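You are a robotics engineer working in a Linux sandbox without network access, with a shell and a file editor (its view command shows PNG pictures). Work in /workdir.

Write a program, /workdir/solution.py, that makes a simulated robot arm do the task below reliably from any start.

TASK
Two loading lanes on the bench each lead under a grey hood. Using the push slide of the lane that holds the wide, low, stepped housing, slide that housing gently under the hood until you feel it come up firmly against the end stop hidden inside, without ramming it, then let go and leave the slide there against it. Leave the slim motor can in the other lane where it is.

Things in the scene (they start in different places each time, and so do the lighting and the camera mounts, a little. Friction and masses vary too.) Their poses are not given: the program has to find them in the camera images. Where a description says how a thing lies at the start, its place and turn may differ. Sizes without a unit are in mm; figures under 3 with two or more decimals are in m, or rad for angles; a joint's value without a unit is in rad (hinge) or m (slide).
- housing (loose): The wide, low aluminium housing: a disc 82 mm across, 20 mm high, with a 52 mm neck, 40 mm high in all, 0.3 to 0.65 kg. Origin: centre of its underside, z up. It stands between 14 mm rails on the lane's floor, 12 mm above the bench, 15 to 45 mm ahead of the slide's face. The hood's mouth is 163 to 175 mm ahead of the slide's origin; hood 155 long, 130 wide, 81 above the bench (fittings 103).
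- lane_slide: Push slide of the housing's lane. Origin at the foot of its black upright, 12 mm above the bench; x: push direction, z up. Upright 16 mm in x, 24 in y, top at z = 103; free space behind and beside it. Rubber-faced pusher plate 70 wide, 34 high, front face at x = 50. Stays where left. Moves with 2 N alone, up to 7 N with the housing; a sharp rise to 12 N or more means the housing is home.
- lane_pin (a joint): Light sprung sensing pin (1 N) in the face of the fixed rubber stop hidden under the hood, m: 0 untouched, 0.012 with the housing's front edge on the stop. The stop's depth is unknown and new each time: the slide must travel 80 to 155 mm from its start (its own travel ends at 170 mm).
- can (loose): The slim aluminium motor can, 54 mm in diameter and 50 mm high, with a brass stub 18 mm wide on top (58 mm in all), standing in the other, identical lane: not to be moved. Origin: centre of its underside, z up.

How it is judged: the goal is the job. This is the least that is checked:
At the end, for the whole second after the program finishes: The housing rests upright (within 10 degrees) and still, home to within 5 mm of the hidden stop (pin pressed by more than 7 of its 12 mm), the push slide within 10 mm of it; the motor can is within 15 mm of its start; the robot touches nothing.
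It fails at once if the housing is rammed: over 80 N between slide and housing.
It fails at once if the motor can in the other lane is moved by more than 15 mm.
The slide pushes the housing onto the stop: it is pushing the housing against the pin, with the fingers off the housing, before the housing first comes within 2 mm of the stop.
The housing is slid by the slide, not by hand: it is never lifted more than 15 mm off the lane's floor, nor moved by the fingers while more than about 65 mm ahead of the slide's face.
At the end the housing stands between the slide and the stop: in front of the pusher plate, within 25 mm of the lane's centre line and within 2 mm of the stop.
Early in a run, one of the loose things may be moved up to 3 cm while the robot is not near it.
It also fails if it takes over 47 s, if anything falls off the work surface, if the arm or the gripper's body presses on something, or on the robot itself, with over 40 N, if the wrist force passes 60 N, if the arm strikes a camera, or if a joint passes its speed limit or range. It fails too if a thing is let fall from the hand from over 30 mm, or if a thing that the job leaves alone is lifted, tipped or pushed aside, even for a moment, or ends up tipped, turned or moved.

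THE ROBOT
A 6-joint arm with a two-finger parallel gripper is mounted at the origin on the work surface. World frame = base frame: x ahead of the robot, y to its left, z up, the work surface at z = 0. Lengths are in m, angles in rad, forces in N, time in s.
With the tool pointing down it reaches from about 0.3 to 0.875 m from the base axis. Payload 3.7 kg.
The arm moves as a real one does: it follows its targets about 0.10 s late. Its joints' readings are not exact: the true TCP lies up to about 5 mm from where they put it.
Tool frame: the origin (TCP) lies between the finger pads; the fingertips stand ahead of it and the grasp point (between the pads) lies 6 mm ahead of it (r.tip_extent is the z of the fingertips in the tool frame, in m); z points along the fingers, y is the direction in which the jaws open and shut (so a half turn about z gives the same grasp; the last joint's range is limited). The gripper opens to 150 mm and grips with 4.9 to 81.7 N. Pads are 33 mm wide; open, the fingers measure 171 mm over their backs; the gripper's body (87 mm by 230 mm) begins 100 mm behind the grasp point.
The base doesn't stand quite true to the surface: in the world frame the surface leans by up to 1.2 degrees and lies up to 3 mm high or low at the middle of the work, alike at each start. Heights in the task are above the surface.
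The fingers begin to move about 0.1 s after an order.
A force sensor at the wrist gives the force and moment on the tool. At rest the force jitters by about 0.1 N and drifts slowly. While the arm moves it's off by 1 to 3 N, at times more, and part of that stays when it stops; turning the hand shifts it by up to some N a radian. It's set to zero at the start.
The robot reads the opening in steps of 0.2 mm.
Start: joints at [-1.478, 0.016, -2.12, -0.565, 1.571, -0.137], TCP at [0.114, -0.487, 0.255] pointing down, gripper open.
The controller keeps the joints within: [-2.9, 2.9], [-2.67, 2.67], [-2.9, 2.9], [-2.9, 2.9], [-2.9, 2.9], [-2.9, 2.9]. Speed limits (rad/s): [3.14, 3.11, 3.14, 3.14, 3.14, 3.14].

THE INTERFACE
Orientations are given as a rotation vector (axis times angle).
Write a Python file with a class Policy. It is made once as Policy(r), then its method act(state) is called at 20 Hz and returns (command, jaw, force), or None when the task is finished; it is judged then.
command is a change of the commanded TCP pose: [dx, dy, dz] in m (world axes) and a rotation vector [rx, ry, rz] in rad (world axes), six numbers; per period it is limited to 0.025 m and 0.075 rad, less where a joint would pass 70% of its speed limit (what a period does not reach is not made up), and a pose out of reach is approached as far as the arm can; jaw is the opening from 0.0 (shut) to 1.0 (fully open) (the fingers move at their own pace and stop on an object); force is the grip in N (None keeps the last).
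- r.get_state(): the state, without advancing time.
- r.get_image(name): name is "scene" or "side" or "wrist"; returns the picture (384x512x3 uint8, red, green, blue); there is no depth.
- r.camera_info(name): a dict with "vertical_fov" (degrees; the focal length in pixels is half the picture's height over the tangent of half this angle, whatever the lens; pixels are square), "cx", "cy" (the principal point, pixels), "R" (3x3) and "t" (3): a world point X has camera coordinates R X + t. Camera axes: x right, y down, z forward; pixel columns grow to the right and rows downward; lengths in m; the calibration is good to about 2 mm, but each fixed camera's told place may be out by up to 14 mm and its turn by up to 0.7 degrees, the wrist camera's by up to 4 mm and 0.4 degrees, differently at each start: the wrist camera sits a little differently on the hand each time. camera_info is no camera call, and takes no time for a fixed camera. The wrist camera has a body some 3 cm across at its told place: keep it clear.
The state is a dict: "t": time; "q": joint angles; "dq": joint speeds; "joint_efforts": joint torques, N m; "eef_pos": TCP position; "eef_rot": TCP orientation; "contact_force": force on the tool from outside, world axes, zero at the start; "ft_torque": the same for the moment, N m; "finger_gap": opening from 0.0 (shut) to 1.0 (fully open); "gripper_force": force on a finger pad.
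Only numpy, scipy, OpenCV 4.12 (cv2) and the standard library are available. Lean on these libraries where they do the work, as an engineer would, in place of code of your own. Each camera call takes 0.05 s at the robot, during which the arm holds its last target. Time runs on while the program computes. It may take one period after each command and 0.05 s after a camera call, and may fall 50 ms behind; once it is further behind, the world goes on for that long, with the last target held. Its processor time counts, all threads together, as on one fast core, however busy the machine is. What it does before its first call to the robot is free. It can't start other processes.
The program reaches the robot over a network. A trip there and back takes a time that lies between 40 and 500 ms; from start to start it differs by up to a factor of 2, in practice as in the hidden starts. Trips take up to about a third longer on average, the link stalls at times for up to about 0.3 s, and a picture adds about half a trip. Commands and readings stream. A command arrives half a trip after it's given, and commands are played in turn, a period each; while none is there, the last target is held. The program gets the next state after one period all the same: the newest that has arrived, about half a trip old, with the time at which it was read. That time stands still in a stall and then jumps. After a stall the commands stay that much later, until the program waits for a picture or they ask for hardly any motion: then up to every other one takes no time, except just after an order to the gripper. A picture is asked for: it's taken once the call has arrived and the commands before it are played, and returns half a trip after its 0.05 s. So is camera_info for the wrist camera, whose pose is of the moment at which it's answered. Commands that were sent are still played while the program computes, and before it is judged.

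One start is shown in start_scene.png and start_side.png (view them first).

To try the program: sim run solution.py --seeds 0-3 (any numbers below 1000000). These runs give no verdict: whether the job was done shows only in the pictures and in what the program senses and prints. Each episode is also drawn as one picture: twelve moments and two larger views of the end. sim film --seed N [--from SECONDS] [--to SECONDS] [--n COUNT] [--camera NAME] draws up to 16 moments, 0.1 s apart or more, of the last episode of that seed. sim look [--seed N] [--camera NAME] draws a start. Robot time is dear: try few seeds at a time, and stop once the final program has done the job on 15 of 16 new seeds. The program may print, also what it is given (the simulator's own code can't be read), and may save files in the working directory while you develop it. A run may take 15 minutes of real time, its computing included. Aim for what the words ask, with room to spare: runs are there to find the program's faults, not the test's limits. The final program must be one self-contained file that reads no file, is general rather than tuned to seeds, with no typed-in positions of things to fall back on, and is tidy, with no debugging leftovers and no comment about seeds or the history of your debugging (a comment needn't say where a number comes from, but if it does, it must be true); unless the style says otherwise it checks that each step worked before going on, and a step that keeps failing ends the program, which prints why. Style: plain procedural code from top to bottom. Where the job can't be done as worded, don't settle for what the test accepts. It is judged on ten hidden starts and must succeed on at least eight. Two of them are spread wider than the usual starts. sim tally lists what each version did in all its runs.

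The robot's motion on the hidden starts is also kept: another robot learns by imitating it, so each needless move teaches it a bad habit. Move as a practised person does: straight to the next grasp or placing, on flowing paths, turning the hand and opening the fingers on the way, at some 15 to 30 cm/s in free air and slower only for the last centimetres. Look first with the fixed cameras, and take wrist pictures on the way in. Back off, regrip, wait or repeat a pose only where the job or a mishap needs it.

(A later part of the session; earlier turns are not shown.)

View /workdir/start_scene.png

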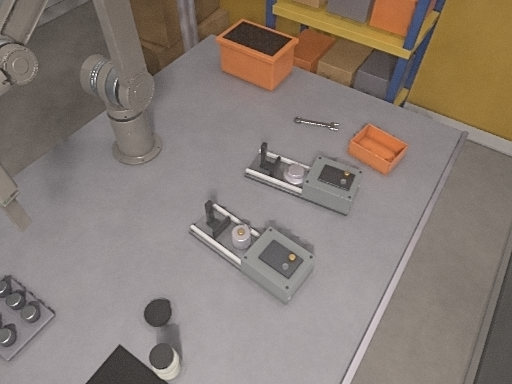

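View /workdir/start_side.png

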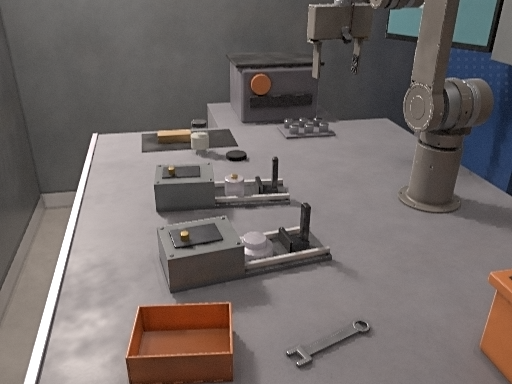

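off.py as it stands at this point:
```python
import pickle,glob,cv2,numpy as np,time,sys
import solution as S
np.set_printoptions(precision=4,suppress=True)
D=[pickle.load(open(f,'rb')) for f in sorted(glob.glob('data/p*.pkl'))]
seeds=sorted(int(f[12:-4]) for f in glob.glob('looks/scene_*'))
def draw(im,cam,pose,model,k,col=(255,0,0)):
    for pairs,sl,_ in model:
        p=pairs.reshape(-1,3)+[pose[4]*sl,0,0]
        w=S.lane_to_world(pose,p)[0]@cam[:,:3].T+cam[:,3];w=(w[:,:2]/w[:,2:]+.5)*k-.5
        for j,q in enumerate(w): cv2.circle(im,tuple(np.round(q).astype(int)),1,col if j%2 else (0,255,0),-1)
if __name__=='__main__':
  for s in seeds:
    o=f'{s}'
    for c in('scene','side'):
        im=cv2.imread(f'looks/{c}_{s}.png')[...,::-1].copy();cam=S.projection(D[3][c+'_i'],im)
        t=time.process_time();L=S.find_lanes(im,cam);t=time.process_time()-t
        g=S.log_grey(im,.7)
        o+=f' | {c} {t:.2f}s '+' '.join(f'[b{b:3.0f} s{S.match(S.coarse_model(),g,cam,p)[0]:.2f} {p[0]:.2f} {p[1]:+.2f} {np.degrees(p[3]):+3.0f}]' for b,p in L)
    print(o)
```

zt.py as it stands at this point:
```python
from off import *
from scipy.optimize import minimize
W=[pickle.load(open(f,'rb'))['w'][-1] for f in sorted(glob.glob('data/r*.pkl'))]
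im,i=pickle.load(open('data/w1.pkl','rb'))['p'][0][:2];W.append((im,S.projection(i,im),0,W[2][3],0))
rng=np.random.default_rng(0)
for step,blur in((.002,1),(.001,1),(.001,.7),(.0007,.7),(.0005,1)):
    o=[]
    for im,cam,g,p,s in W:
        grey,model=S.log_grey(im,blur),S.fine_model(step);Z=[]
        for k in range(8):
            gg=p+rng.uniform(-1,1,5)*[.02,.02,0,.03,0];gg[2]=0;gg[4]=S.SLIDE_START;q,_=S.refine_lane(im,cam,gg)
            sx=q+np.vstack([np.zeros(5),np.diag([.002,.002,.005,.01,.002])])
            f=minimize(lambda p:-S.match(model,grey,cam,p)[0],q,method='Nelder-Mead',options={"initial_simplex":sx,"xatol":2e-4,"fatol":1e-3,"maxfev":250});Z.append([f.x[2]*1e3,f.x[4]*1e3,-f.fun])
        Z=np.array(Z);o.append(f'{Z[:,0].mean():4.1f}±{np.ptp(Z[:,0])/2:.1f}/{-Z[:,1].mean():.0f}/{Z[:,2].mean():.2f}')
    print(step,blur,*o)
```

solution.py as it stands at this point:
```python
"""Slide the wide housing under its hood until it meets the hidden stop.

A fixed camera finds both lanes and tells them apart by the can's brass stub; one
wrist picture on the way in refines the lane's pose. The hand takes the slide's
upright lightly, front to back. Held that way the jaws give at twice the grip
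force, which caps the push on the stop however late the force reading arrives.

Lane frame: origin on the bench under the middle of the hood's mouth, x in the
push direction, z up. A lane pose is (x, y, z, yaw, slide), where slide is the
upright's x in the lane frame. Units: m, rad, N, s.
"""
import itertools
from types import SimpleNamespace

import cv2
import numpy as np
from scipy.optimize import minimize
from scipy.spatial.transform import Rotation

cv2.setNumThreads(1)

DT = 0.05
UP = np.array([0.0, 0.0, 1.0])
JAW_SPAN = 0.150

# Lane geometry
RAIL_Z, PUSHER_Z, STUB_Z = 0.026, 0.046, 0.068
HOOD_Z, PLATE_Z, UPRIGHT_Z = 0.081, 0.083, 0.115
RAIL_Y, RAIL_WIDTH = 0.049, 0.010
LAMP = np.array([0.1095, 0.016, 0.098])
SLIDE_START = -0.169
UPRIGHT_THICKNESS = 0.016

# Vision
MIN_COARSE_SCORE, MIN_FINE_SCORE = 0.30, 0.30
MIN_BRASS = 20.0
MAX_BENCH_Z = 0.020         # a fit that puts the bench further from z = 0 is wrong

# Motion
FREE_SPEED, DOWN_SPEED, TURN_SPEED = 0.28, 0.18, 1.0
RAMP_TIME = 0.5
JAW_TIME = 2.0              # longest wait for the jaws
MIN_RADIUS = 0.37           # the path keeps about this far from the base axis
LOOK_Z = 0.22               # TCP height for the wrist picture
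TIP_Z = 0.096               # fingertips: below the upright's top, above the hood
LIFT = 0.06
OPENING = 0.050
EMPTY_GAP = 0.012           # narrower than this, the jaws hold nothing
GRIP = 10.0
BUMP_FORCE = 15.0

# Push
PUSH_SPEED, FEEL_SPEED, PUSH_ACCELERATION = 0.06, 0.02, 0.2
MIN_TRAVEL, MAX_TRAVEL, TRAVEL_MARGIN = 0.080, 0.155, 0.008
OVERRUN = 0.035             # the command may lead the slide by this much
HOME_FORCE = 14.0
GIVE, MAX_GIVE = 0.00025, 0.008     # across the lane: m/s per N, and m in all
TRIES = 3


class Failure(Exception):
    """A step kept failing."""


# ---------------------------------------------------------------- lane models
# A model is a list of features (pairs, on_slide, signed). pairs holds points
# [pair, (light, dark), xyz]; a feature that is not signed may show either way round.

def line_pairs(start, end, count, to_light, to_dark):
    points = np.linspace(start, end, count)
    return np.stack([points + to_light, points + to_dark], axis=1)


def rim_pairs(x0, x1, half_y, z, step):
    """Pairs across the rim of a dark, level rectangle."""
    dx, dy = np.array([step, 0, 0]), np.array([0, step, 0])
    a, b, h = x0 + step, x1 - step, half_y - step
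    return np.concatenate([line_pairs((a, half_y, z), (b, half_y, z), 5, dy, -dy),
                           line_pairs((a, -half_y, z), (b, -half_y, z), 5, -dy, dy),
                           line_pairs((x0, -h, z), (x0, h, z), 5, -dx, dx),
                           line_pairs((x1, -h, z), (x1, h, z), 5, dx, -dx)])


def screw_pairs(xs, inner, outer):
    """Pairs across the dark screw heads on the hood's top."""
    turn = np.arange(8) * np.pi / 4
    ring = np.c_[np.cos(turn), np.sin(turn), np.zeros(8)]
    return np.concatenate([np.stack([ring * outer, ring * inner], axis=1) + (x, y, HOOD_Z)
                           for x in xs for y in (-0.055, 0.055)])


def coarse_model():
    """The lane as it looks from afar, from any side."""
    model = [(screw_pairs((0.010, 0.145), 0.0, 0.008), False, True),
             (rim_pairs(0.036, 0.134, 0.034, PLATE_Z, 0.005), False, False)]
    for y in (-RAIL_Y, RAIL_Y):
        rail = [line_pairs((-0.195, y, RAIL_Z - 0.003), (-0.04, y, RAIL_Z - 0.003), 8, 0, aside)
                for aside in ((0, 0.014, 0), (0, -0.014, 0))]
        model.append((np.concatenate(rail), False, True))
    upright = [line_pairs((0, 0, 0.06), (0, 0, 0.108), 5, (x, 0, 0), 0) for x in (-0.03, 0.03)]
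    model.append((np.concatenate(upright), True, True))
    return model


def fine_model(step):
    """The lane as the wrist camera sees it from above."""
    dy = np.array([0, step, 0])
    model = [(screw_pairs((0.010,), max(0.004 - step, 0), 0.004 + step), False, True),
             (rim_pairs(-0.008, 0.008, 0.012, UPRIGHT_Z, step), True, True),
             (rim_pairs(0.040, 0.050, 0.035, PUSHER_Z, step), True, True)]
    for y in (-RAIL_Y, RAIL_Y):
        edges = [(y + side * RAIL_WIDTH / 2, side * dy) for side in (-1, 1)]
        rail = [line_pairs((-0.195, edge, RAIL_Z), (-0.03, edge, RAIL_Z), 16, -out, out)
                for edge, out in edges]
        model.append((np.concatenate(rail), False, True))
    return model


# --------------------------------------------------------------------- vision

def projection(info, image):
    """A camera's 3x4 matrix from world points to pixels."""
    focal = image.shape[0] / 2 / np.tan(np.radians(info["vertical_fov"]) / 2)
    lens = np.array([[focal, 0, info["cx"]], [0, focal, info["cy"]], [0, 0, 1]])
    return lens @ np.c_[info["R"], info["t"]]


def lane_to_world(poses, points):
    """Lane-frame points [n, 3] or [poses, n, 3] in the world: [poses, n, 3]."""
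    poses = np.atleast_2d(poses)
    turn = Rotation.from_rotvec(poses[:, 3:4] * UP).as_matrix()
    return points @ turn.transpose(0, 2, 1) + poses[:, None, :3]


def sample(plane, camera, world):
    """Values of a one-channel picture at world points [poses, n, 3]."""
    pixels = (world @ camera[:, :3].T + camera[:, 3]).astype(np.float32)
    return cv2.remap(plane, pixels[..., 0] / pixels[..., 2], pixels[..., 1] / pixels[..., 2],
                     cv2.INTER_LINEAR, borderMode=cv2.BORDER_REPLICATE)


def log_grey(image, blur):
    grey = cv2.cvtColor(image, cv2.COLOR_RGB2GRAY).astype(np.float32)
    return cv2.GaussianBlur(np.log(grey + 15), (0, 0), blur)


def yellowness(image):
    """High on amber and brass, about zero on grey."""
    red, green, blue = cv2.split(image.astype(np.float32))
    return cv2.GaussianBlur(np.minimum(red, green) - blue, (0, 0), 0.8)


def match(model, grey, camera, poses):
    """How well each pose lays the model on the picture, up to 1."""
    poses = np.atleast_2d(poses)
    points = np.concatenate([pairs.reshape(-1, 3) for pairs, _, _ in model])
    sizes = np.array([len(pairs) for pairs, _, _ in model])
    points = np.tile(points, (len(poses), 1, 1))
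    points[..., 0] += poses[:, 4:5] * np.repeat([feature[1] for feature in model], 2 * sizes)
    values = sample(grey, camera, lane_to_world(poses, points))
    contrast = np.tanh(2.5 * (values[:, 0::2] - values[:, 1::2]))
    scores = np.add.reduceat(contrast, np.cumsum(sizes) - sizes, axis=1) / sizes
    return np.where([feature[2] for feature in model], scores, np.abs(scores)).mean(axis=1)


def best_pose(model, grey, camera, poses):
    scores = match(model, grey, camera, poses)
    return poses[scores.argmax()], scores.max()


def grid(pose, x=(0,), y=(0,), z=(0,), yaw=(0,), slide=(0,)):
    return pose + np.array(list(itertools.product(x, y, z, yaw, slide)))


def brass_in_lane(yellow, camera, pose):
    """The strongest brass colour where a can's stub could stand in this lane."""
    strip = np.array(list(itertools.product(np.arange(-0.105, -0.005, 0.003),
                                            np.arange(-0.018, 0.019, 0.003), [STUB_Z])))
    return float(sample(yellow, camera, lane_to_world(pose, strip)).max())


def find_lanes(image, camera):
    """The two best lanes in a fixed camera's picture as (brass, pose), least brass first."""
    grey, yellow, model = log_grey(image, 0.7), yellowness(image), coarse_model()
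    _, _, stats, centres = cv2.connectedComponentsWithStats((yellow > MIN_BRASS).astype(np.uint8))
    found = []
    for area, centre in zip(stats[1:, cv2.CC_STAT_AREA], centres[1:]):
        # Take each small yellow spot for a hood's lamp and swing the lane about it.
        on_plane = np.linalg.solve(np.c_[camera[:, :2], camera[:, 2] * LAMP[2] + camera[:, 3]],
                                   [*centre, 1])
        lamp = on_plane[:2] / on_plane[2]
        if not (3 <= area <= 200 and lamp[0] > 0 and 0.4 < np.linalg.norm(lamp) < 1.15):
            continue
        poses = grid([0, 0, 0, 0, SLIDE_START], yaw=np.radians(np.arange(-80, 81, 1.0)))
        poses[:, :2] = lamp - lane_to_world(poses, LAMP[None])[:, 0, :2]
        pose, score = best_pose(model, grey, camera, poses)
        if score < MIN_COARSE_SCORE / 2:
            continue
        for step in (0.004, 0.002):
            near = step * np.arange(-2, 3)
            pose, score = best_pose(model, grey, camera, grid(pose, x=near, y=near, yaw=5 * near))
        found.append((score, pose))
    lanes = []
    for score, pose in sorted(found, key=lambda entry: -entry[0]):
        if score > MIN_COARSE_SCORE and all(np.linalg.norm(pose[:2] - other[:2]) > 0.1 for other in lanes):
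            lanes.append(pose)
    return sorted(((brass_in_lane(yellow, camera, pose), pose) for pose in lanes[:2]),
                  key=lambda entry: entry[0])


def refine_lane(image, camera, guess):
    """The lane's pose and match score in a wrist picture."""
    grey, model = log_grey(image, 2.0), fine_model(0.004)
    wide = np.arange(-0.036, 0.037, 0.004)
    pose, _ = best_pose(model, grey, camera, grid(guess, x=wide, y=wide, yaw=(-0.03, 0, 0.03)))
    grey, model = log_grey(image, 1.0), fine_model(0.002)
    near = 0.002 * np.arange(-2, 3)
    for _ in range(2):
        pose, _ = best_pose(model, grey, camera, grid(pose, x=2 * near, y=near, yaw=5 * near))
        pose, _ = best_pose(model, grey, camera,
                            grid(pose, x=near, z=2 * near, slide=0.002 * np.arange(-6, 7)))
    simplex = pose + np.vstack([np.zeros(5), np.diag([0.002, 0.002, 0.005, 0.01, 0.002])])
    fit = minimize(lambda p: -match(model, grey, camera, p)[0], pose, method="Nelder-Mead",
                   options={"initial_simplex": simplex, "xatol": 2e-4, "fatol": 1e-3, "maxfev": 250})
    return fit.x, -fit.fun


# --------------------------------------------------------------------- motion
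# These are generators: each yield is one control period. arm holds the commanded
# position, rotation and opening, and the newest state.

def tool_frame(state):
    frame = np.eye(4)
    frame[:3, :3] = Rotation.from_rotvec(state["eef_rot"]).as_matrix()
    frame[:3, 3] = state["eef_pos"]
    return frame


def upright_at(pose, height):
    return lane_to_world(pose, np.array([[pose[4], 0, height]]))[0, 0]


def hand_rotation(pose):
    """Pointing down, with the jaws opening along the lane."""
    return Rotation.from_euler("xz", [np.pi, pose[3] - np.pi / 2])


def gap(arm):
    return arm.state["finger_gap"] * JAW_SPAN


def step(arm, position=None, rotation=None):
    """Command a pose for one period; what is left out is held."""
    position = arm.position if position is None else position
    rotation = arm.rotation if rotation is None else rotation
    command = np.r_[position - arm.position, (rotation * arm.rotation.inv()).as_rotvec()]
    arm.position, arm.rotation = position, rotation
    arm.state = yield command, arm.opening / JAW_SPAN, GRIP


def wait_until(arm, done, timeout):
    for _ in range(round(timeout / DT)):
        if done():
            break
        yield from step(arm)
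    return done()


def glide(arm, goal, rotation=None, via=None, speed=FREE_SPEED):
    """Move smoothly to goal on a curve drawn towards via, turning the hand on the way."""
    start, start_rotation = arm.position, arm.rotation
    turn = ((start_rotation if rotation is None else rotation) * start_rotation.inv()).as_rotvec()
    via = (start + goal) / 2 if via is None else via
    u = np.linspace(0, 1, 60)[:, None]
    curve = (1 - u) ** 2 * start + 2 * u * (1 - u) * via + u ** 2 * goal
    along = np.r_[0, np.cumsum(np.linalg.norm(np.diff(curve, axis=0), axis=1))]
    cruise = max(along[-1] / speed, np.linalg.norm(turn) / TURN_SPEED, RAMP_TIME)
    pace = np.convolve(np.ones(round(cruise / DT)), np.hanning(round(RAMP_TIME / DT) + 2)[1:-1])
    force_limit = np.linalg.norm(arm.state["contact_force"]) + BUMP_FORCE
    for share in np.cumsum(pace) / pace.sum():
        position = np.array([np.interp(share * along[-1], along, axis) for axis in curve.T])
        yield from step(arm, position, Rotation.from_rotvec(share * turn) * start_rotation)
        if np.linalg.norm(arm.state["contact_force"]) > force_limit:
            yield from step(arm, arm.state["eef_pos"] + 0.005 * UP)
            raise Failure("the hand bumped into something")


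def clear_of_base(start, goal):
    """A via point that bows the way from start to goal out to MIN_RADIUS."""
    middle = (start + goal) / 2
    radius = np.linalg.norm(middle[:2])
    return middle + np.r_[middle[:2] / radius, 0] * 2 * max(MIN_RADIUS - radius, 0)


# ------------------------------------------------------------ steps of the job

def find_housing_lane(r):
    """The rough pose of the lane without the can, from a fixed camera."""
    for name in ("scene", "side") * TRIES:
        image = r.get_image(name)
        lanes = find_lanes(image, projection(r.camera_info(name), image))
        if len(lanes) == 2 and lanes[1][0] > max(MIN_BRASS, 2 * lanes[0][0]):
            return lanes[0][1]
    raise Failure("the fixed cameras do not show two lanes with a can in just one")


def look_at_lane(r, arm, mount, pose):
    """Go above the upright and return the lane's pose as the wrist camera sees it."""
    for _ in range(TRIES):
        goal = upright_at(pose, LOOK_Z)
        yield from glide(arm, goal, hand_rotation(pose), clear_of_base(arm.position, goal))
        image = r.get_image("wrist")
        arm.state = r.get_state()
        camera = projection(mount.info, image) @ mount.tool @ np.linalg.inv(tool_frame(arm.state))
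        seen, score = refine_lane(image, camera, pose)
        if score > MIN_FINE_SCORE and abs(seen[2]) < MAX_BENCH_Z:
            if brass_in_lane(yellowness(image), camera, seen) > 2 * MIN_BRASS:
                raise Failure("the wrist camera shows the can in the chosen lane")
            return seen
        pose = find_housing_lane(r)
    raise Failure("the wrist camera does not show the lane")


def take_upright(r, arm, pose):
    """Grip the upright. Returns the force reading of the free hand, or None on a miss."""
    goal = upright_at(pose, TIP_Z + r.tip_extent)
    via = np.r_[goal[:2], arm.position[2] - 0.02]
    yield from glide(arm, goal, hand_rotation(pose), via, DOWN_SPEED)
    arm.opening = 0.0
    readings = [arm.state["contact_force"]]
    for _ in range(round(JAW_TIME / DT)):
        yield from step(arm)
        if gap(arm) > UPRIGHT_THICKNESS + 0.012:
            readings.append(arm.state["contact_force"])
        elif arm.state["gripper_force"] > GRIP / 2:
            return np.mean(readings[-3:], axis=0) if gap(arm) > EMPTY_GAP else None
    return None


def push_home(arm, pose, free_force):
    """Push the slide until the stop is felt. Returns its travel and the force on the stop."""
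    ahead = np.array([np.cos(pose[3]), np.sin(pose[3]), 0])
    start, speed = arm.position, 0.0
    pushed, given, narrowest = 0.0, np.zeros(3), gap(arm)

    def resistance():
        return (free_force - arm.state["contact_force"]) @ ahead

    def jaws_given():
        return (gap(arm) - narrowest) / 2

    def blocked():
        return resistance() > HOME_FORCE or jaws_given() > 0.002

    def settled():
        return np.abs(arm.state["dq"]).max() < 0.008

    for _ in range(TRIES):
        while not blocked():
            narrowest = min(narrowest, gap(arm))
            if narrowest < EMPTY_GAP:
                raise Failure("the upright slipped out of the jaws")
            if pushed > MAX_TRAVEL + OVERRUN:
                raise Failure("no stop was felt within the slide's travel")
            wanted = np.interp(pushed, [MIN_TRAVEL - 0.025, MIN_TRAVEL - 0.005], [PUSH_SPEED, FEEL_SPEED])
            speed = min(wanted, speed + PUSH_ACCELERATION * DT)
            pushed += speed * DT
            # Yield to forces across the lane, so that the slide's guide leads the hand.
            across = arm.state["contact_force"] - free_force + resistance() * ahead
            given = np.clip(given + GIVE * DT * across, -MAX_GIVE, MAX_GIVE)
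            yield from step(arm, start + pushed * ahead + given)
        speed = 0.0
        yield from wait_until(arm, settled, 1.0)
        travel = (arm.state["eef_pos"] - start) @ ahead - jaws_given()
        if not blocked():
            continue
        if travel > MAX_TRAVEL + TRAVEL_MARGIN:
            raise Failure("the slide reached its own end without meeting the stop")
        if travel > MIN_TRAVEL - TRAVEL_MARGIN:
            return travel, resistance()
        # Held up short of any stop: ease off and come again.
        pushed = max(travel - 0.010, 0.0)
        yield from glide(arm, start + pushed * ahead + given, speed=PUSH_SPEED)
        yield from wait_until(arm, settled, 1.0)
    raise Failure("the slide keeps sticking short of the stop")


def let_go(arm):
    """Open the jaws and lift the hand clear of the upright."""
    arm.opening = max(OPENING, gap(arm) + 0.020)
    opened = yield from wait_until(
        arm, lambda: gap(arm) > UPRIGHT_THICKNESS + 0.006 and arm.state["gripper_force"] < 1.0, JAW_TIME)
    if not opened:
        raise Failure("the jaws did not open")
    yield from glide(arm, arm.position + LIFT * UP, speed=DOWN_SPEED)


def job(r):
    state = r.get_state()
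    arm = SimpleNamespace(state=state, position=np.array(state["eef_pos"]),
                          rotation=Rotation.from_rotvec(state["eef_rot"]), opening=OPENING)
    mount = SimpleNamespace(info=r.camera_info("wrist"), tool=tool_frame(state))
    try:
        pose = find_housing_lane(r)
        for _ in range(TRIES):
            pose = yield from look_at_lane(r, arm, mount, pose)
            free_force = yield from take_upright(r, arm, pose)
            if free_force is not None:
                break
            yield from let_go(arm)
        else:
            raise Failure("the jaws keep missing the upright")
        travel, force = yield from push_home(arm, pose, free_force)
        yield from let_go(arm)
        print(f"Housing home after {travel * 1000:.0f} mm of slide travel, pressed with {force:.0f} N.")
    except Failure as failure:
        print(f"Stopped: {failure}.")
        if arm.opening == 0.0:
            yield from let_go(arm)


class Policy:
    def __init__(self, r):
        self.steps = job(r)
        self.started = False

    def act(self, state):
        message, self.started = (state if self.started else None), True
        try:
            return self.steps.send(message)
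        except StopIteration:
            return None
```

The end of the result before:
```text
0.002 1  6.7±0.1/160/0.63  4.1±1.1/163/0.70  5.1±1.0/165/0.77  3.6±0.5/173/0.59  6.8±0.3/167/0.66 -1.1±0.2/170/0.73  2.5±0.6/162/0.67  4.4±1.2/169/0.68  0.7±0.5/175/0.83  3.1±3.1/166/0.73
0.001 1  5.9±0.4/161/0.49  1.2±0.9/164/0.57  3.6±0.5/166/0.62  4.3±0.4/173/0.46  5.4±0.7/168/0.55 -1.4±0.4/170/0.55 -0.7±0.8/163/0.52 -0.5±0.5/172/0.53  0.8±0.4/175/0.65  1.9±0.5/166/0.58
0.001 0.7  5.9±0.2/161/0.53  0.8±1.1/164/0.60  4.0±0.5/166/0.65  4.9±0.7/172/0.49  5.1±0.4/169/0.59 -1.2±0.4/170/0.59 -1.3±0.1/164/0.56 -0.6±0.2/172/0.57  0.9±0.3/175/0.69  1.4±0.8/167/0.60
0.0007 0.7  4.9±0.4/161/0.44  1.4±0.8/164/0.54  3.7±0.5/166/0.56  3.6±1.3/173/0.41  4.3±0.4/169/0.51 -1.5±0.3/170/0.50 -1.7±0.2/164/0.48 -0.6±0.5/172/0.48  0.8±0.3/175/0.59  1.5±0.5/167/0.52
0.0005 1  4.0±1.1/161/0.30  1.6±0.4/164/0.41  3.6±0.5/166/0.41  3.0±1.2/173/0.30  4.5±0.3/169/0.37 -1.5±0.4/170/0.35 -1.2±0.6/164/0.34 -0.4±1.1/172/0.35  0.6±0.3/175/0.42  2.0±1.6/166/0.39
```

```bash
cd /workdir; python3 - <<'E'
s=open('solution.py').read()
def rep(a,b):
    global s
    assert s.count(a)==1,a
    s=s.replace(a,b)
rep("    simplex = pose +","    model = fine_model(0.001)\n    simplex = pose +")
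rep("LIFT = 0.06\n","GRIP_AHEAD = 0.004          # so that closing draws the slide forward, off its rear end\nLIFT = 0.06\n")
rep("goal = upright_at(pose, TIP_Z + r.tip_extent)\n","goal = upright_at(pose, TIP_Z + r.tip_extent) + GRIP_AHEAD * push_direction(pose)\n")
rep("def hand_rotation(pose):","def push_direction(pose):\n    return np.array([np.cos(pose[3]), np.sin(pose[3]), 0])\n\n\ndef hand_rotation(pose):")
rep("""    ahead = np.array([np.cos(pose[3]), np.sin(pose[3]), 0])
    start, speed = arm.position, 0.0
    pushed, given, narrowest = 0.0, np.zeros(3), gap(arm)
""","""    ahead = push_direction(pose)
    start = arm.position - GRIP_AHEAD * ahead
    pushed, speed, given, narrowest = GRIP_AHEAD, 0.0, np.zeros(3), gap(arm)
""")
rep("max(travel - 0.010, 0.0)","max(travel - 0.010, GRIP_AHEAD)")
open('solution.py','w').write(s)
E
cat > wr.py <<'E'
from off import *
W=[pickle.load(open(f,'rb'))['w'][-1] for f in sorted(glob.glob('data/r*.pkl'))]
rng=np.random.default_rng(1);good=[];bad=[]
for im,cam,g,p,s in W:
    for k in range(60):
        gg=p+rng.uniform(-1,1,5)*[.07,.07,0,.1,0];gg[2]=0;gg[4]=S.SLIDE_START;q,sc=S.refine_lane(im,cam,gg)
        e=np.linalg.norm((S.upright_at(q,0)-S.upright_at(p,0))[:2]);(good if e<.005 else bad).append((sc,e*1e3,q[2]*1e3,q[4]*1e3,np.linalg.norm((gg-p)[:2])*1e3))
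good,bad=np.array(good),np.array(bad);print(len(good),np.percentile(good[:,0],[0,2,10,50]));print(len(bad),bad[:,4].min());print(bad[np.argsort(-bad[:,0])][:14].round(2))
E
OMP_NUM_THREADS=1 python3 wr.py
```

```text
229 [0.1266 0.2103 0.4008 0.532 ]
311 19.4242688918012
[[   0.42   29.32    6.63 -179.21   74.68]
 [   0.36   36.88    4.97 -162.01   56.73]
 [   0.36   36.84    4.9  -161.97   68.76]
 [   0.36   36.97    4.22 -162.12   68.79]
 [   0.36   36.87    4.59 -161.88   71.14]
 [   0.36   36.9     5.11 -162.04   45.44]
 [   0.36   36.97    5.06 -162.05   43.1 ]
 [   0.36   36.98    4.6  -164.84   65.13]
 [   0.36   36.76    5.32 -165.32   38.8 ]
 [   0.36   36.8     4.75 -165.07   59.8 ]
 [   0.36   35.36    5.58 -181.04   52.71]
 [   0.36   44.62   16.66 -187.39   51.39]
 [   0.36   35.16    6.42 -168.4    50.73]
 [   0.36   44.66   16.19 -187.42   48.48]]
```

```bash
cd /workdir; python3 - <<'E'
s=open('solution.py').read()
def rep(a,b):
    global s
    assert s.count(a)==1,a
    s=s.replace(a,b)
a=s.index("def refine_lane"); b=s.index("# --------------------------------------------------------------------- motion")
s=s[:a]+'''def refine_lane(image, camera, guess):
    """The lane's pose in a wrist picture, and the match of its worst feature."""
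    grey, model = log_grey(image, 2.0), fine_model(0.004)
    wide, near = np.arange(-0.048, 0.049, 0.004), 0.002 * np.arange(-2, 3)
    pose, _ = best_pose(model, grey, camera, grid(guess, x=wide, y=wide, yaw=(-0.04, 0, 0.04)))
    pose, _ = best_pose(model, grey, camera,
                        grid(pose, x=3 * near, y=near, yaw=10 * near, slide=2 * near))
    grey, model = log_grey(image, 1.0), fine_model(0.002)
    for _ in range(2):
        pose, _ = best_pose(model, grey, camera, grid(pose, x=2 * near, y=near, yaw=5 * near))
        pose, _ = best_pose(model, grey, camera, grid(pose, x=near, z=2 * near, slide=near))
    tight = fine_model(0.001)
    simplex = pose + np.vstack([np.zeros(5), np.diag([0.002, 0.002, 0.005, 0.01, 0.002])])
    pose = minimize(lambda p: -match(tight, grey, camera, p)[0], pose, method="Nelder-Mead",
                    options={"initial_simplex": simplex, "xatol": 2e-4, "fatol": 1e-3, "maxfev": 250}).x
    return pose, min(match([feature], grey, camera, pose)[0] for feature in model)


'''+s[b:]
open('solution.py','w').write(s)
E
cat > wr.py <<'E'
from off import *
W=[pickle.load(open(f,'rb'))['w'][-1] for f in sorted(glob.glob('data/r*.pkl'))]
rng=np.random.default_rng(1)
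for lim,yl,n in((.035,.05,60),(.08,.1,40)):
  good=[];bad=[];t=time.process_time()
  for im,cam,g,p,s in W:
    if lim<.04:print([round(float(S.match([f],S.log_grey(im,1),cam,S.refine_lane(im,cam,g)[0])[0]),2) for f in S.fine_model(.002)])
    for k in range(n):
        gg=p+rng.uniform(-1,1,5)*[lim,lim,0,yl,0];gg[2]=0;gg[4]=S.SLIDE_START;q,sc=S.refine_lane(im,cam,gg)
        e=np.linalg.norm((S.upright_at(q,0)-S.upright_at(p,0))[:2]);(good if e<.005 else bad).append((sc,e*1e3,q[2]*1e3,q[4]*1e3,np.linalg.norm((gg-p)[:2])*1e3))
  good,bad=np.array(good),np.array(bad).reshape(-1,5);print('good',len(good),np.percentile(good[:,0],[0,2,10,50]),'bad',len(bad),(time.process_time()-t)/n/len(W));print(bad[np.argsort(-bad[:,0])][:5].round(2))
E
OMP_NUM_THREADS=1 python3 wr.py
```

```text
[0.76, 0.64, 0.17, 0.89, 0.63]
[0.94, 0.6, 0.35, 0.96, 0.54]
[0.94, 0.71, 0.42, 0.95, 0.75]
[0.9, 0.54, 0.23, 0.87, 0.35]
[0.73, 0.77, 0.19, 0.96, 0.59]
[0.84, 0.86, 0.33, 0.85, 0.76]
[0.85, 0.86, 0.15, 0.88, 0.52]
[0.91, 0.61, 0.22, 0.95, 0.62]
[0.88, 0.9, 0.76, 0.89, 0.66]
good 540 [0.0536 0.1339 0.1574 0.2306] bad 0 0.059902399020370374
[]
good 176 [-0.0483 -0.0041  0.1517  0.23  ] bad 184 0.05294298637222222
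[[   0.2    29.46    6.38 -179.37   69.39]
 [   0.19   29.34   12.09 -172.52   45.93]
 [   0.19   29.34   12.86 -172.23   66.01]
 [   0.19   20.31   11.15 -158.79   86.56]
 [   0.19   30.94   10.41 -173.55   89.29]]
```

```bash
cd /workdir; python3 - <<'E'
s=open('solution.py').read()
def rep(a,b):
    global s
    assert s.count(a)==1,a
    s=s.replace(a,b)
rep("for feature in model)\n\n\n# ---","for feature in model[:2])\n\n\n# ---")
rep("and the match of its worst feature.","and the lesser match of the screws and the upright.")
rep('"""The lane as the wrist camera sees it from above."""','"""The lane as the wrist camera sees it: screws, upright, pusher plate and rails."""')
rep("MIN_FINE_SCORE = 0.30, 0.30","MIN_FINE_SCORE = 0.30, 0.25")
open('solution.py','w').write(s)
E
OMP_NUM_THREADS=1 python3 wr.py | tail -8; cat solution.py | sed -n '1,62p;195,400p'
```

```text
good 540 [0.5245 0.5342 0.5468 0.7263] bad 0 0.058580395551851856
[]
good 176 [-0.0483 -0.0041  0.5334  0.7176] bad 184 0.05135400958888889
[[   0.44   54.25    0.99 -165.79   73.27]
 [   0.44   54.54    1.84 -165.31   96.83]
 [   0.44   54.39   -1.17 -166.87   81.51]
 [   0.44   54.4    -0.69 -166.79   78.5 ]
 [   0.41  115.72   -4.44 -163.17  103.23]]
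"""Slide the wide housing under its hood until it meets the hidden stop.

A fixed camera finds both lanes and tells them apart by the can's brass stub; one
wrist picture on the way in refines the lane's pose. The hand takes the slide's
upright lightly, front to back. Held that way the jaws give at twice the grip
force, which caps the push on the stop however late the force reading arrives.

Lane frame: origin on the bench under the middle of the hood's mouth, x in the
push direction, z up. A lane pose is (x, y, z, yaw, slide), where slide is the
upright's x in the lane frame. Units: m, rad, N, s.
"""
import itertools
from types import SimpleNamespace

import cv2
import numpy as np
from scipy.optimize import minimize
from scipy.spatial.transform import Rotation

cv2.setNumThreads(1)

DT = 0.05
UP = np.array([0.0, 0.0, 1.0])
JAW_SPAN = 0.150

# Lane geometry
RAIL_Z, PUSHER_Z, STUB_Z = 0.026, 0.046, 0.068
HOOD_Z, PLATE_Z, UPRIGHT_Z = 0.081, 0.083, 0.115
RAIL_Y, RAIL_WIDTH = 0.049, 0.010
LAMP = np.array([0.1095, 0.016, 0.098])
SLIDE_START = -0.169
UPRIGHT_THICKNESS = 0.016

# Vision
MIN_COARSE_SCORE, MIN_FINE_SCORE = 0.30, 0.25
MIN_BRASS = 20.0
MAX_BENCH_Z = 0.020         # a fit that puts the bench further from z = 0 is wrong

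# Motion
FREE_SPEED, DOWN_SPEED, TURN_SPEED = 0.28, 0.18, 1.0
RAMP_TIME = 0.5
JAW_TIME = 2.0              # longest wait for the jaws
MIN_RADIUS = 0.37           # the path keeps about this far from the base axis
LOOK_Z = 0.22               # TCP height for the wrist picture
TIP_Z = 0.096               # fingertips: below the upright's top, above the hood
GRIP_AHEAD = 0.004          # so that closing draws the slide forward, off its rear end
LIFT = 0.06
OPENING = 0.050
EMPTY_GAP = 0.012           # narrower than this, the jaws hold nothing
GRIP = 10.0
BUMP_FORCE = 15.0

# Push
PUSH_SPEED, FEEL_SPEED, PUSH_ACCELERATION = 0.06, 0.02, 0.2
MIN_TRAVEL, MAX_TRAVEL, TRAVEL_MARGIN = 0.080, 0.155, 0.008
OVERRUN = 0.035             # the command may lead the slide by this much
HOME_FORCE = 14.0
GIVE, MAX_GIVE = 0.00025, 0.008     # across the lane: m/s per N, and m in all
TRIES = 3


class Failure(Exception):
        poses = grid([0, 0, 0, 0, SLIDE_START], yaw=np.radians(np.arange(-80, 81, 1.0)))
        poses[:, :2] = lamp - lane_to_world(poses, LAMP[None])[:, 0, :2]
        pose, score = best_pose(model, grey, camera, poses)
        if score < MIN_COARSE_SCORE / 2:
            continue
        for step in (0.004, 0.002):
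            near = step * np.arange(-2, 3)
            pose, score = best_pose(model, grey, camera, grid(pose, x=near, y=near, yaw=5 * near))
        found.append((score, pose))
    lanes = []
    for score, pose in sorted(found, key=lambda entry: -entry[0]):
        if score > MIN_COARSE_SCORE and all(np.linalg.norm(pose[:2] - other[:2]) > 0.1 for other in lanes):
            lanes.append(pose)
    return sorted(((brass_in_lane(yellow, camera, pose), pose) for pose in lanes[:2]),
                  key=lambda entry: entry[0])


def refine_lane(image, camera, guess):
    """The lane's pose in a wrist picture, and the lesser match of the screws and the upright."""
    grey, model = log_grey(image, 2.0), fine_model(0.004)
    wide, near = np.arange(-0.048, 0.049, 0.004), 0.002 * np.arange(-2, 3)
    pose, _ = best_pose(model, grey, camera, grid(guess, x=wide, y=wide, yaw=(-0.04, 0, 0.04)))
    pose, _ = best_pose(model, grey, camera,
                        grid(pose, x=3 * near, y=near, yaw=10 * near, slide=2 * near))
    grey, model = log_grey(image, 1.0), fine_model(0.002)
    for _ in range(2):
        pose, _ = best_pose(model, grey, camera, grid(pose, x=2 * near, y=near, yaw=5 * near))
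        pose, _ = best_pose(model, grey, camera, grid(pose, x=near, z=2 * near, slide=near))
    tight = fine_model(0.001)
    simplex = pose + np.vstack([np.zeros(5), np.diag([0.002, 0.002, 0.005, 0.01, 0.002])])
    pose = minimize(lambda p: -match(tight, grey, camera, p)[0], pose, method="Nelder-Mead",
                    options={"initial_simplex": simplex, "xatol": 2e-4, "fatol": 1e-3, "maxfev": 250}).x
    return pose, min(match([feature], grey, camera, pose)[0] for feature in model[:2])


# --------------------------------------------------------------------- motion
# These are generators: each yield is one control period. arm holds the commanded
# position, rotation and opening, and the newest state.

def tool_frame(state):
    frame = np.eye(4)
    frame[:3, :3] = Rotation.from_rotvec(state["eef_rot"]).as_matrix()
    frame[:3, 3] = state["eef_pos"]
    return frame


def upright_at(pose, height):
    return lane_to_world(pose, np.array([[pose[4], 0, height]]))[0, 0]


def push_direction(pose):
    return np.array([np.cos(pose[3]), np.sin(pose[3]), 0])


def hand_rotation(pose):
    """Pointing down, with the jaws opening along the lane."""
    return Rotation.from_euler("xz", [np.pi, pose[3] - np.pi / 2])


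def gap(arm):
    return arm.state["finger_gap"] * JAW_SPAN


def step(arm, position=None, rotation=None):
    """Command a pose for one period; what is left out is held."""
    position = arm.position if position is None else position
    rotation = arm.rotation if rotation is None else rotation
    command = np.r_[position - arm.position, (rotation * arm.rotation.inv()).as_rotvec()]
    arm.position, arm.rotation = position, rotation
    arm.state = yield command, arm.opening / JAW_SPAN, GRIP


def wait_until(arm, done, timeout):
    for _ in range(round(timeout / DT)):
        if done():
            break
        yield from step(arm)
    return done()


def glide(arm, goal, rotation=None, via=None, speed=FREE_SPEED):
    """Move smoothly to goal on a curve drawn towards via, turning the hand on the way."""
    start, start_rotation = arm.position, arm.rotation
    turn = ((start_rotation if rotation is None else rotation) * start_rotation.inv()).as_rotvec()
    via = (start + goal) / 2 if via is None else via
    u = np.linspace(0, 1, 60)[:, None]
    curve = (1 - u) ** 2 * start + 2 * u * (1 - u) * via + u ** 2 * goal
    along = np.r_[0, np.cumsum(np.linalg.norm(np.diff(curve, axis=0), axis=1))]
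    cruise = max(along[-1] / speed, np.linalg.norm(turn) / TURN_SPEED, RAMP_TIME)
    pace = np.convolve(np.ones(round(cruise / DT)), np.hanning(round(RAMP_TIME / DT) + 2)[1:-1])
    force_limit = np.linalg.norm(arm.state["contact_force"]) + BUMP_FORCE
    for share in np.cumsum(pace) / pace.sum():
        position = np.array([np.interp(share * along[-1], along, axis) for axis in curve.T])
        yield from step(arm, position, Rotation.from_rotvec(share * turn) * start_rotation)
        if np.linalg.norm(arm.state["contact_force"]) > force_limit:
            yield from step(arm, arm.state["eef_pos"] + 0.005 * UP)
            raise Failure("the hand bumped into something")


def clear_of_base(start, goal):
    """A via point that bows the way from start to goal out to MIN_RADIUS."""
    middle = (start + goal) / 2
    radius = np.linalg.norm(middle[:2])
    return middle + np.r_[middle[:2] / radius, 0] * 2 * max(MIN_RADIUS - radius, 0)


# ------------------------------------------------------------ steps of the job

def find_housing_lane(r):
    """The rough pose of the lane without the can, from a fixed camera."""
    for name in ("scene", "side") * TRIES:
        image = r.get_image(name)
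        lanes = find_lanes(image, projection(r.camera_info(name), image))
        if len(lanes) == 2 and lanes[1][0] > max(MIN_BRASS, 2 * lanes[0][0]):
            return lanes[0][1]
    raise Failure("the fixed cameras do not show two lanes with a can in just one")


def look_at_lane(r, arm, mount, pose):
    """Go above the upright and return the lane's pose as the wrist camera sees it."""
    for _ in range(TRIES):
        goal = upright_at(pose, LOOK_Z)
        yield from glide(arm, goal, hand_rotation(pose), clear_of_base(arm.position, goal))
        image = r.get_image("wrist")
        arm.state = r.get_state()
        camera = projection(mount.info, image) @ mount.tool @ np.linalg.inv(tool_frame(arm.state))
        seen, score = refine_lane(image, camera, pose)
        if score > MIN_FINE_SCORE and abs(seen[2]) < MAX_BENCH_Z:
            if brass_in_lane(yellowness(image), camera, seen) > 2 * MIN_BRASS:
                raise Failure("the wrist camera shows the can in the chosen lane")
            return seen
        pose = find_housing_lane(r)
    raise Failure("the wrist camera does not show the lane")


def take_upright(r, arm, pose):
    """Grip the upright. Returns the force reading of the free hand, or None on a miss."""
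    goal = upright_at(pose, TIP_Z + r.tip_extent) + GRIP_AHEAD * push_direction(pose)
    via = np.r_[goal[:2], arm.position[2] - 0.02]
    yield from glide(arm, goal, hand_rotation(pose), via, DOWN_SPEED)
    arm.opening = 0.0
    readings = [arm.state["contact_force"]]
    for _ in range(round(JAW_TIME / DT)):
        yield from step(arm)
        if gap(arm) > UPRIGHT_THICKNESS + 0.012:
            readings.append(arm.state["contact_force"])
        elif arm.state["gripper_force"] > GRIP / 2:
            return np.mean(readings[-3:], axis=0) if gap(arm) > EMPTY_GAP else None
    return None


def push_home(arm, pose, free_force):
    """Push the slide until the stop is felt. Returns its travel and the force on the stop."""
    ahead = push_direction(pose)
    start = arm.position - GRIP_AHEAD * ahead
    pushed, speed, given, narrowest = GRIP_AHEAD, 0.0, np.zeros(3), gap(arm)

    def resistance():
        return (free_force - arm.state["contact_force"]) @ ahead

    def jaws_given():
        return (gap(arm) - narrowest) / 2

    def blocked():
        return resistance() > HOME_FORCE or jaws_given() > 0.002

    def settled():
        return np.abs(arm.state["dq"]).max() < 0.008

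    for _ in range(TRIES):
        while not blocked():
            narrowest = min(narrowest, gap(arm))
            if narrowest < EMPTY_GAP:
                raise Failure("the upright slipped out of the jaws")
            if pushed > MAX_TRAVEL + OVERRUN:
                raise Failure("no stop was felt within the slide's travel")
            wanted = np.interp(pushed, [MIN_TRAVEL - 0.025, MIN_TRAVEL - 0.005], [PUSH_SPEED, FEEL_SPEED])
            speed = min(wanted, speed + PUSH_ACCELERATION * DT)
            pushed += speed * DT
            # Yield to forces across the lane, so that the slide's guide leads the hand.
            across = arm.state["contact_force"] - free_force + resistance() * ahead
            given = np.clip(given + GIVE * DT * across, -MAX_GIVE, MAX_GIVE)
            yield from step(arm, start + pushed * ahead + given)
        speed = 0.0
        yield from wait_until(arm, settled, 1.0)
        travel = (arm.state["eef_pos"] - start) @ ahead - jaws_given()
        if not blocked():
            continue
        if travel > MAX_TRAVEL + TRAVEL_MARGIN:
            raise Failure("the slide reached its own end without meeting the stop")
        if travel > MIN_TRAVEL - TRAVEL_MARGIN:
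            return travel, resistance()
        # Held up short of any stop: ease off and come again.
        pushed = max(travel - 0.010, GRIP_AHEAD)
        yield from glide(arm, start + pushed * ahead + given, speed=PUSH_SPEED)
        yield from wait_until(arm, settled, 1.0)
    raise Failure("the slide keeps sticking short of the stop")


def let_go(arm):
    """Open the jaws and lift the hand clear of the upright."""
    arm.opening = max(OPENING, gap(arm) + 0.020)
    opened = yield from wait_until(
        arm, lambda: gap(arm) > UPRIGHT_THICKNESS + 0.006 and arm.state["gripper_force"] < 1.0, JAW_TIME)
    if not opened:
        raise Failure("the jaws did not open")
```

```bash
cd /workdir; mkdir -p old; mv looks/* old/; for s in $(seq 200 259); do for c in scene side; do p=$(sim look --seed $s --camera $c | awk '{print $2}'); mv $p looks/${c}_$s.png; done; done; OMP_NUM_THREADS=1 python3 off.py
```

```text
200 | scene 0.02s [b  5 s0.61 0.49 +0.28  -4] [b 42 s0.65 0.61 -0.15  -1] | side 0.02s [b  7 s0.60 0.52 +0.34  -7] [b 25 s0.59 0.63 -0.10  -3]
201 | scene 0.02s [b 10 s0.67 0.55 +0.20  +1] [b 51 s0.77 0.58 -0.18  -1] | side 0.02s [b  6 s0.57 0.56 +0.23  +4] [b 25 s0.49 0.60 -0.15  +2]
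202 | scene 0.02s [b  6 s0.45 0.61 +0.08  +1] [b 47 s0.63 0.59 -0.15 +10] | side 0.02s [b  7 s0.60 0.59 +0.11  +6] [b 30 s0.52 0.58 -0.10 +14]
203 | scene 0.02s [b  3 s0.69 0.56 +0.12  -6] [b 34 s0.69 0.56 -0.16 -18] | side 0.03s [b  4 s0.63 0.57 +0.14  -7] [b 22 s0.53 0.56 -0.16 -20]
204 | scene 0.01s [b  5 s0.79 0.51 +0.23  -2] [b 47 s0.81 0.59 -0.19  -4] | side 0.02s [b  5 s0.71 0.51 +0.23 -11] [b 24 s0.48 0.54 -0.22 -14]
205 | scene 0.02s [b  4 s0.75 0.57 +0.16  -4] [b 50 s0.81 0.62 -0.21  -8] | side 0.02s [b  2 s0.68 0.57 +0.19 -11] [b 28 s0.48 0.60 -0.16 -15]
206 | scene 0.02s [b  9 s0.69 0.62 +0.08  -1] [b 55 s0.59 0.67 -0.26  +1] | side 0.03s [b  5 s0.68 0.61 +0.16  -6] [b 27 s0.50 0.64 -0.19  -3]
207 | scene 0.02s [b  3 s0.67 0.51 +0.22  +6] [b 36 s0.78 0.61 -0.16  +3] | side 0.01s [b  5 s0.71 0.53 +0.30  -1]
208 | scene 0.02s [b  5 s0.60 0.52 +0.28  +3] [b 39 s0.74 0.57 -0.14 +20] | side 0.02s [b  6 s0.66 0.53 +0.34  -4] [b 30 s0.51 0.55 -0.08 +13]
209 | scene 0.02s [b 10 s0.79 0.66 -0.13 -11] [b 36 s0.73 0.60 +0.13 -10] | side 0.02s [b  6 s0.54 0.64 -0.09 -15] [b 33 s0.66 0.59 +0.16 -15]
210 | scene 0.02s [b  6 s0.74 0.63 -0.09  +5] [b 33 s0.76 0.61 +0.16 -10] | side 0.02s [b 10 s0.50 0.62 -0.03  +4] [b 31 s0.62 0.60 +0.20 -13]
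211 | scene 0.02s [b  3 s0.72 0.58 +0.12  +5] [b 32 s0.66 0.58 -0.07  -4] | side 0.02s [b  3 s0.68 0.59 +0.13  +0] [b 22 s0.61 0.58 -0.06  -9]
212 | scene 0.02s [b  1 s0.77 0.56 -0.26  +5] [b 40 s0.57 0.64 +0.14  -1] | side 0.02s [b  3 s0.37 0.56 -0.14  +5] [b 29 s0.59 0.63 +0.22  -1]
213 | scene 0.02s [b  1 s0.73 0.61 -0.08  -5] [b 34 s0.68 0.62 +0.15  -1] | side 0.02s [b  8 s0.60 0.59 -0.08  -5] [b 36 s0.71 0.60 +0.16  -1]
214 | scene 0.02s [b  6 s0.69 0.52 +0.23 +12] [b 35 s0.76 0.63 -0.11 -15] | side 0.02s [b  7 s0.50 0.52 +0.30 +10]
215 | scene 0.03s [b  7 s0.74 0.63 +0.09  +7] [b 48 s0.72 0.57 -0.20  +2] | side 0.01s [b  4 s0.56 0.61 +0.12  +2]
216 | scene 0.02s [b  9 s0.52 0.62 +0.06  +1] [b 44 s0.62 0.60 -0.13  +0] | side 0.02s [b  6 s0.49 0.60 +0.14  -1] [b 27 s0.49 0.58 -0.03  -2]
217 | scene 0.02s [b 15 s0.73 0.59 +0.24  +3] [b 48 s0.77 0.63 -0.12  -3] | side 0.02s [b 12 s0.54 0.56 +0.26  +2] [b 32 s0.56 0.61 -0.10  -3]
218 | scene 0.02s [b  3 s0.61 0.60 +0.16  +2] [b 44 s0.78 0.57 -0.22 -15] | side 0.02s [b  5 s0.59 0.59 +0.17  -0]
219 | scene 0.02s [b  4 s0.67 0.55 -0.26 +10] [b 30 s0.50 0.59 +0.09  -6] | side 0.02s [b  5 s0.38 0.54 -0.12 +15] [b 39 s0.37 0.58 +0.19  -4]
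220 | scene 0.02s [b  4 s0.79 0.55 -0.21  +9] [b 33 s0.78 0.67 +0.18 +10] | side 0.02s [b  4 s0.48 0.51 -0.19  +8] [b 51 s0.53 0.64 +0.20  +8]
221 | scene 0.03s [b  5 s0.49 0.59 +0.08  +2] [b 53 s0.52 0.61 -0.10  -1] | side 0.02s [b  7 s0.62 0.58 +0.11  +2] [b 31 s0.46 0.60 -0.06  -0]
222 | scene 0.03s [b  6 s0.74 0.51 -0.29  +9] [b 35 s0.75 0.58 +0.16 +17] | side 0.02s [b  2 s0.55 0.51 -0.24  +8] [b 40 s0.72 0.59 +0.20 +15]
223 | scene 0.02s [b  2 s0.77 0.55 -0.31  -2] [b 38 s0.64 0.57 +0.18  +9] | side 0.02s [b  2 s0.46 0.54 -0.31  -7] [b 35 s0.64 0.58 +0.19  +6]
224 | scene 0.03s [b  7 s0.78 0.56 -0.19 -10] [b 38 s0.79 0.61 +0.15  -4] | side 0.02s [b  8 s0.48 0.56 -0.11  -7] [b 36 s0.67 0.59 +0.21  -3]
225 | scene 0.02s [b  7 s0.82 0.56 +0.18  -9] [b 43 s0.79 0.58 -0.10 -12] | side 0.02s [b  8 s0.65 0.54 +0.23 -11] [b 32 s0.58 0.56 -0.03 -14]
226 | scene 0.02s [b  8 s0.74 0.61 +0.18  +8] [b 44 s0.78 0.64 -0.21  +4] | side 0.03s [b  9 s0.58 0.62 +0.19  +6] [b 28 s0.41 0.65 -0.18  +4]
227 | scene 0.02s [b  2 s0.76 0.56 -0.23  -3] [b 33 s0.66 0.61 +0.18 +25] | side 0.02s [b  3 s0.59 0.55 -0.18  -6] [b 31 s0.67 0.61 +0.20 +22]
228 | scene 0.03s [b  6 s0.64 0.62 +0.10  -2] [b 38 s0.65 0.64 -0.18 +18] | side 0.03s [b  9 s0.46 0.63 +0.20  -5] [b 32 s0.44 0.64 -0.07 +20]
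229 | scene 0.02s [b  7 s0.53 0.53 +0.29  -6] [b 51 s0.44 0.58 -0.17 +13] | side 0.02s [b  6 s0.66 0.52 +0.34  -6] [b 28 s0.34 0.58 -0.11 +15]
230 | scene 0.02s [b  8 s0.73 0.60 -0.14  +9] [b 26 s0.67 0.59 +0.14 +10] | side 0.03s [b  8 s0.44 0.58 -0.12 +12] [b 43 s0.45 0.56 +0.17 +13]
231 | scene 0.02s [b  5 s0.76 0.60 -0.20  -5] [b 35 s0.76 0.65 +0.19 -13] | side 0.02s [b 14 s0.64 0.56 -0.16  -3] [b 44 s0.78 0.60 +0.23 -12]
232 | scene 0.02s [b  5 s0.71 0.59 -0.17  -4] [b 38 s0.62 0.64 +0.17  -2] | side 0.04s [b  8 s0.45 0.57 -0.10  -4] [b 58 s0.50 0.63 +0.23  -4]
233 | scene 0.02s [b  6 s0.47 0.54 -0.21  -2] [b 39 s0.52 0.55 +0.22  -8] | side 0.02s [b  3 s0.53 0.54 -0.23  -3] [b 39 s0.69 0.56 +0.21  -9]
234 | scene 0.02s [b  4 s0.70 0.61 +0.09  -7] [b 49 s0.52 0.62 -0.16 -22] | side 0.03s [b  2 s0.62 0.58 +0.13  -4] [b 24 s0.36 0.59 -0.11 -19]
235 | scene 0.03s [b  7 s0.66 0.56 -0.27  -8] [b 32 s0.61 0.59 +0.09  +2] | side 0.03s [b  3 s0.52 0.58 -0.21 -11] [b 33 s0.63 0.61 +0.14  -1]
236 | scene 0.02s [b  1 s0.70 0.49 -0.25  +8] [b 28 s0.77 0.62 +0.21  -5] | side 0.02s [b  5 s0.45 0.48 -0.31  +3] [b 35 s0.64 0.64 +0.17  -8]
237 | scene 0.02s [b  4 s0.70 0.60 +0.11 +10] [b 47 s0.82 0.61 -0.22 +12] | side 0.02s [b  6 s0.53 0.60 +0.11  +3] [b 29 s0.40 0.59 -0.22  +6]
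238 | scene 0.02s [b  4 s0.61 0.62 +0.14  +4] [b 36 s0.69 0.60 -0.14 +16] | side 0.02s [b  5 s0.58 0.60 +0.17  +1] [b 23 s0.56 0.58 -0.13 +13]
239 | scene 0.03s [b  5 s0.77 0.56 +0.24  -3] [b 39 s0.80 0.61 -0.22 -28] | side 0.02s [b  4 s0.52 0.53 +0.27  -1] [b 27 s0.46 0.59 -0.19 -25]
240 | scene 0.03s [b  2 s0.62 0.58 -0.15  -1] [b 48 s0.62 0.62 +0.08  +1] | side 0.02s [b 30 s0.64 0.62 +0.10  -2]
241 | scene 0.02s [b  3 s0.68 0.62 -0.13  -3] [b 34 s0.61 0.56 +0.16  +6] | side 0.02s [b  8 s0.51 0.60 -0.13  -6] [b 33 s0.65 0.56 +0.17  +2]
242 | scene 0.03s [b  2 s0.62 0.60 -0.21  -7] [b 30 s0.67 0.58 +0.25 +11] | side 0.02s [b  1 s0.32 0.59 -0.12  -3] [b 35 s0.61 0.58 +0.28  +8]
243 | scene 0.02s [b  8 s0.77 0.59 -0.10  +9] [b 24 s0.74 0.57 +0.19 +13] | side 0.02s [b  7 s0.52 0.58 -0.06  +9] [b 48 s0.58 0.56 +0.23 +12]
244 | scene 0.02s [b  4 s0.59 0.56 -0.28  +4] [b 38 s0.47 0.53 +0.13 -10] | side 0.02s [b  5 s0.48 0.56 -0.23  +1] [b 39 s0.66 0.54 +0.18 -13]
245 | scene 0.02s [b  1 s0.73 0.62 -0.06  -6] [b 30 s0.79 0.56 +0.12 -13] | side 0.02s [b  5 s0.58 0.62 -0.04 -12] [b 31 s0.78 0.57 +0.15 -19]
246 | scene 0.03s [b  5 s0.59 0.56 +0.22  +6] [b 52 s0.56 0.61 -0.20  +4] | side 0.02s [b  4 s0.58 0.56 +0.25  +2] [b 19 s0.41 0.60 -0.15  -0]
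247 | scene 0.02s [b  9 s0.57 0.51 +0.27  +6] [b 54 s0.63 0.65 -0.22 +17] | side 0.02s [b  7 s0.48 0.54 +0.35  -1]
248 | scene 0.03s [b  5 s0.51 0.59 +0.12  +3] [b 50 s0.68 0.58 -0.22 -18] | side 0.03s [b 15 s0.53 0.58 +0.15  +5] [b 31 s0.39 0.58 -0.18 -17]
249 | scene 0.02s [b  5 s0.67 0.58 -0.09  -9] [b 35 s0.59 0.63 +0.24  -6] | side 0.03s [b  9 s0.54 0.55 -0.06 -14] [b 50 s0.62 0.62 +0.26 -11]
250 | scene 0.02s [b  7 s0.67 0.64 +0.18  -5] [b 50 s0.56 0.61 -0.11 +15] | side 0.03s [b 11 s0.73 0.63 +0.19  -8] [b 28 s0.52 0.59 -0.11 +14]
251 | scene 0.02s [b  7 s0.73 0.60 +0.11  -3] [b 33 s0.67 0.60 -0.20  -4] | side 0.03s [b 10 s0.64 0.57 +0.17  -4] [b 30 s0.49 0.57 -0.14  -3]
252 | scene 0.02s [b 10 s0.67 0.50 +0.29  +3] [b 41 s0.58 0.60 -0.15 -17] | side 0.03s [b 10 s0.67 0.48 +0.32  +1] [b 23 s0.59 0.57 -0.12 -18]
253 | scene 0.02s [b  6 s0.59 0.61 +0.09  +5] [b 29 s0.56 0.61 -0.14 +11] | side 0.02s [b  6 s0.50 0.57 +0.14  +2] [b 24 s0.54 0.56 -0.08  +6]
254 | scene 0.02s [b  4 s0.67 0.66 -0.09  -6] [b 30 s0.67 0.59 +0.16 +12] | side 0.02s [b  4 s0.56 0.65 -0.03 -12] [b 30 s0.59 0.58 +0.23  +6]
255 | scene 0.02s [b  5 s0.58 0.53 -0.23  +3] [b 45 s0.53 0.61 +0.14 +19] | side 0.02s [b 11 s0.47 0.51 -0.16  +1] [b 38 s0.50 0.61 +0.20 +17]
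256 | scene 0.02s [b  7 s0.66 0.55 +0.26  +2] [b 40 s0.73 0.61 -0.21 +19] | side 0.03s [b  9 s0.61 0.53 +0.31  -2] [b 27 s0.46 0.57 -0.19 +16]
257 | scene 0.02s [b  3 s0.78 0.54 -0.17  +9] [b 35 s0.72 0.64 +0.22  +7] | side 0.02s [b  4 s0.36 0.53 -0.10  +7] [b 37 s0.63 0.61 +0.27  +2]
258 | scene 0.02s [b  6 s0.73 0.57 -0.21 -10] [b 33 s0.57 0.59 +0.17 -19] | side 0.02s [b 11 s0.46 0.58 -0.15 -14] [b 35 s0.61 0.59 +0.22 -21]
259 | scene 0.02s [b  5 s0.65 0.62 +0.14  +3] [b 39 s0.71 0.62 -0.17 +13] | side 0.02s [b 10 s0.75 0.60 +0.21  +4] [b 27 s0.60 0.60 -0.11 +14]
```

```bash
cd /workdir; sim run solution.py --seeds 1000-1007 2>&1
```

```text
seed 1000: ran (12.42 s, 0.06 s of it while the program computed)
  peaks (forces smoothed over 0.04 s; joint_speed as a share of its limit): {'wrist_N': 26.93, 'joint_speed': 0.28}
  printed:
    Housing home after 139 mm of slide travel, pressed with 20 N.
seed 1001: ran (11.61 s, 0.07 s of it while the program computed)
  peaks (forces smoothed over 0.04 s; joint_speed as a share of its limit): {'wrist_N': 25.24, 'joint_speed': 0.28}
  printed:
    Housing home after 107 mm of slide travel, pressed with 20 N.
seed 1002: ran (10.5 s, 0.07 s of it while the program computed)
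  peaks (forces smoothed over 0.04 s; joint_speed as a share of its limit): {'wrist_N': 26.37, 'joint_speed': 0.27}
  printed:
    Housing home after 118 mm of slide travel, pressed with 20 N.
seed 1003: ran (12.17 s, 0.07 s of it while the program computed)
  peaks (forces smoothed over 0.04 s; joint_speed as a share of its limit): {'wrist_N': 26.49, 'joint_speed': 0.26}
  printed:
    Housing home after 124 mm of slide travel, pressed with 20 N.
seed 1004: ran (13.34 s, 0.12 s of it while the program computed)
  peaks (forces smoothed over 0.04 s; joint_speed as a share of its limit): {'wrist_N': 25.65, 'joint_speed': 0.28}
  printed:
    Housing home after 141 mm of slide travel, pressed with 20 N.
seed 1005: ran (11.35 s)
  peaks (forces smoothed over 0.04 s; joint_speed as a share of its limit): {'wrist_N': 25.95, 'joint_speed': 0.28}
  printed:
    Housing home after 105 mm of slide travel, pressed with 21 N.
seed 1006: ran (10.93 s, 0.06 s of it while the program computed)
  peaks (forces smoothed over 0.04 s; joint_speed as a share of its limit): {'wrist_N': 25.86, 'joint_speed': 0.29}
  printed:
    Housing home after 115 mm of slide travel, pressed with 19 N.
seed 1007: ran (9.85 s, 0.07 s of it while the program computed)
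  peaks (forces smoothed over 0.04 s; joint_speed as a share of its limit): {'wrist_N': 25.97, 'joint_speed': 0.28}
  printed:
    Housing home after 90 mm of slide travel, pressed with 20 N.
seed 1000 drawn, picture: /workdir/pics/film_23_1000.png
seed 1001 drawn, picture: /workdir/pics/film_23_1001.png
seed 1002 drawn, picture: /workdir/pics/film_23_1002.png
seed 1003 drawn, picture: /workdir/pics/film_23_1003.png
seed 1004 drawn, picture: /workdir/pics/film_23_1004.png
seed 1005 drawn, picture: /workdir/pics/film_23_1005.png
seed 1006 drawn, picture: /workdir/pics/film_23_1006.png
seed 1007 drawn, picture: /workdir/pics/film_23_1007.png
8 run
```

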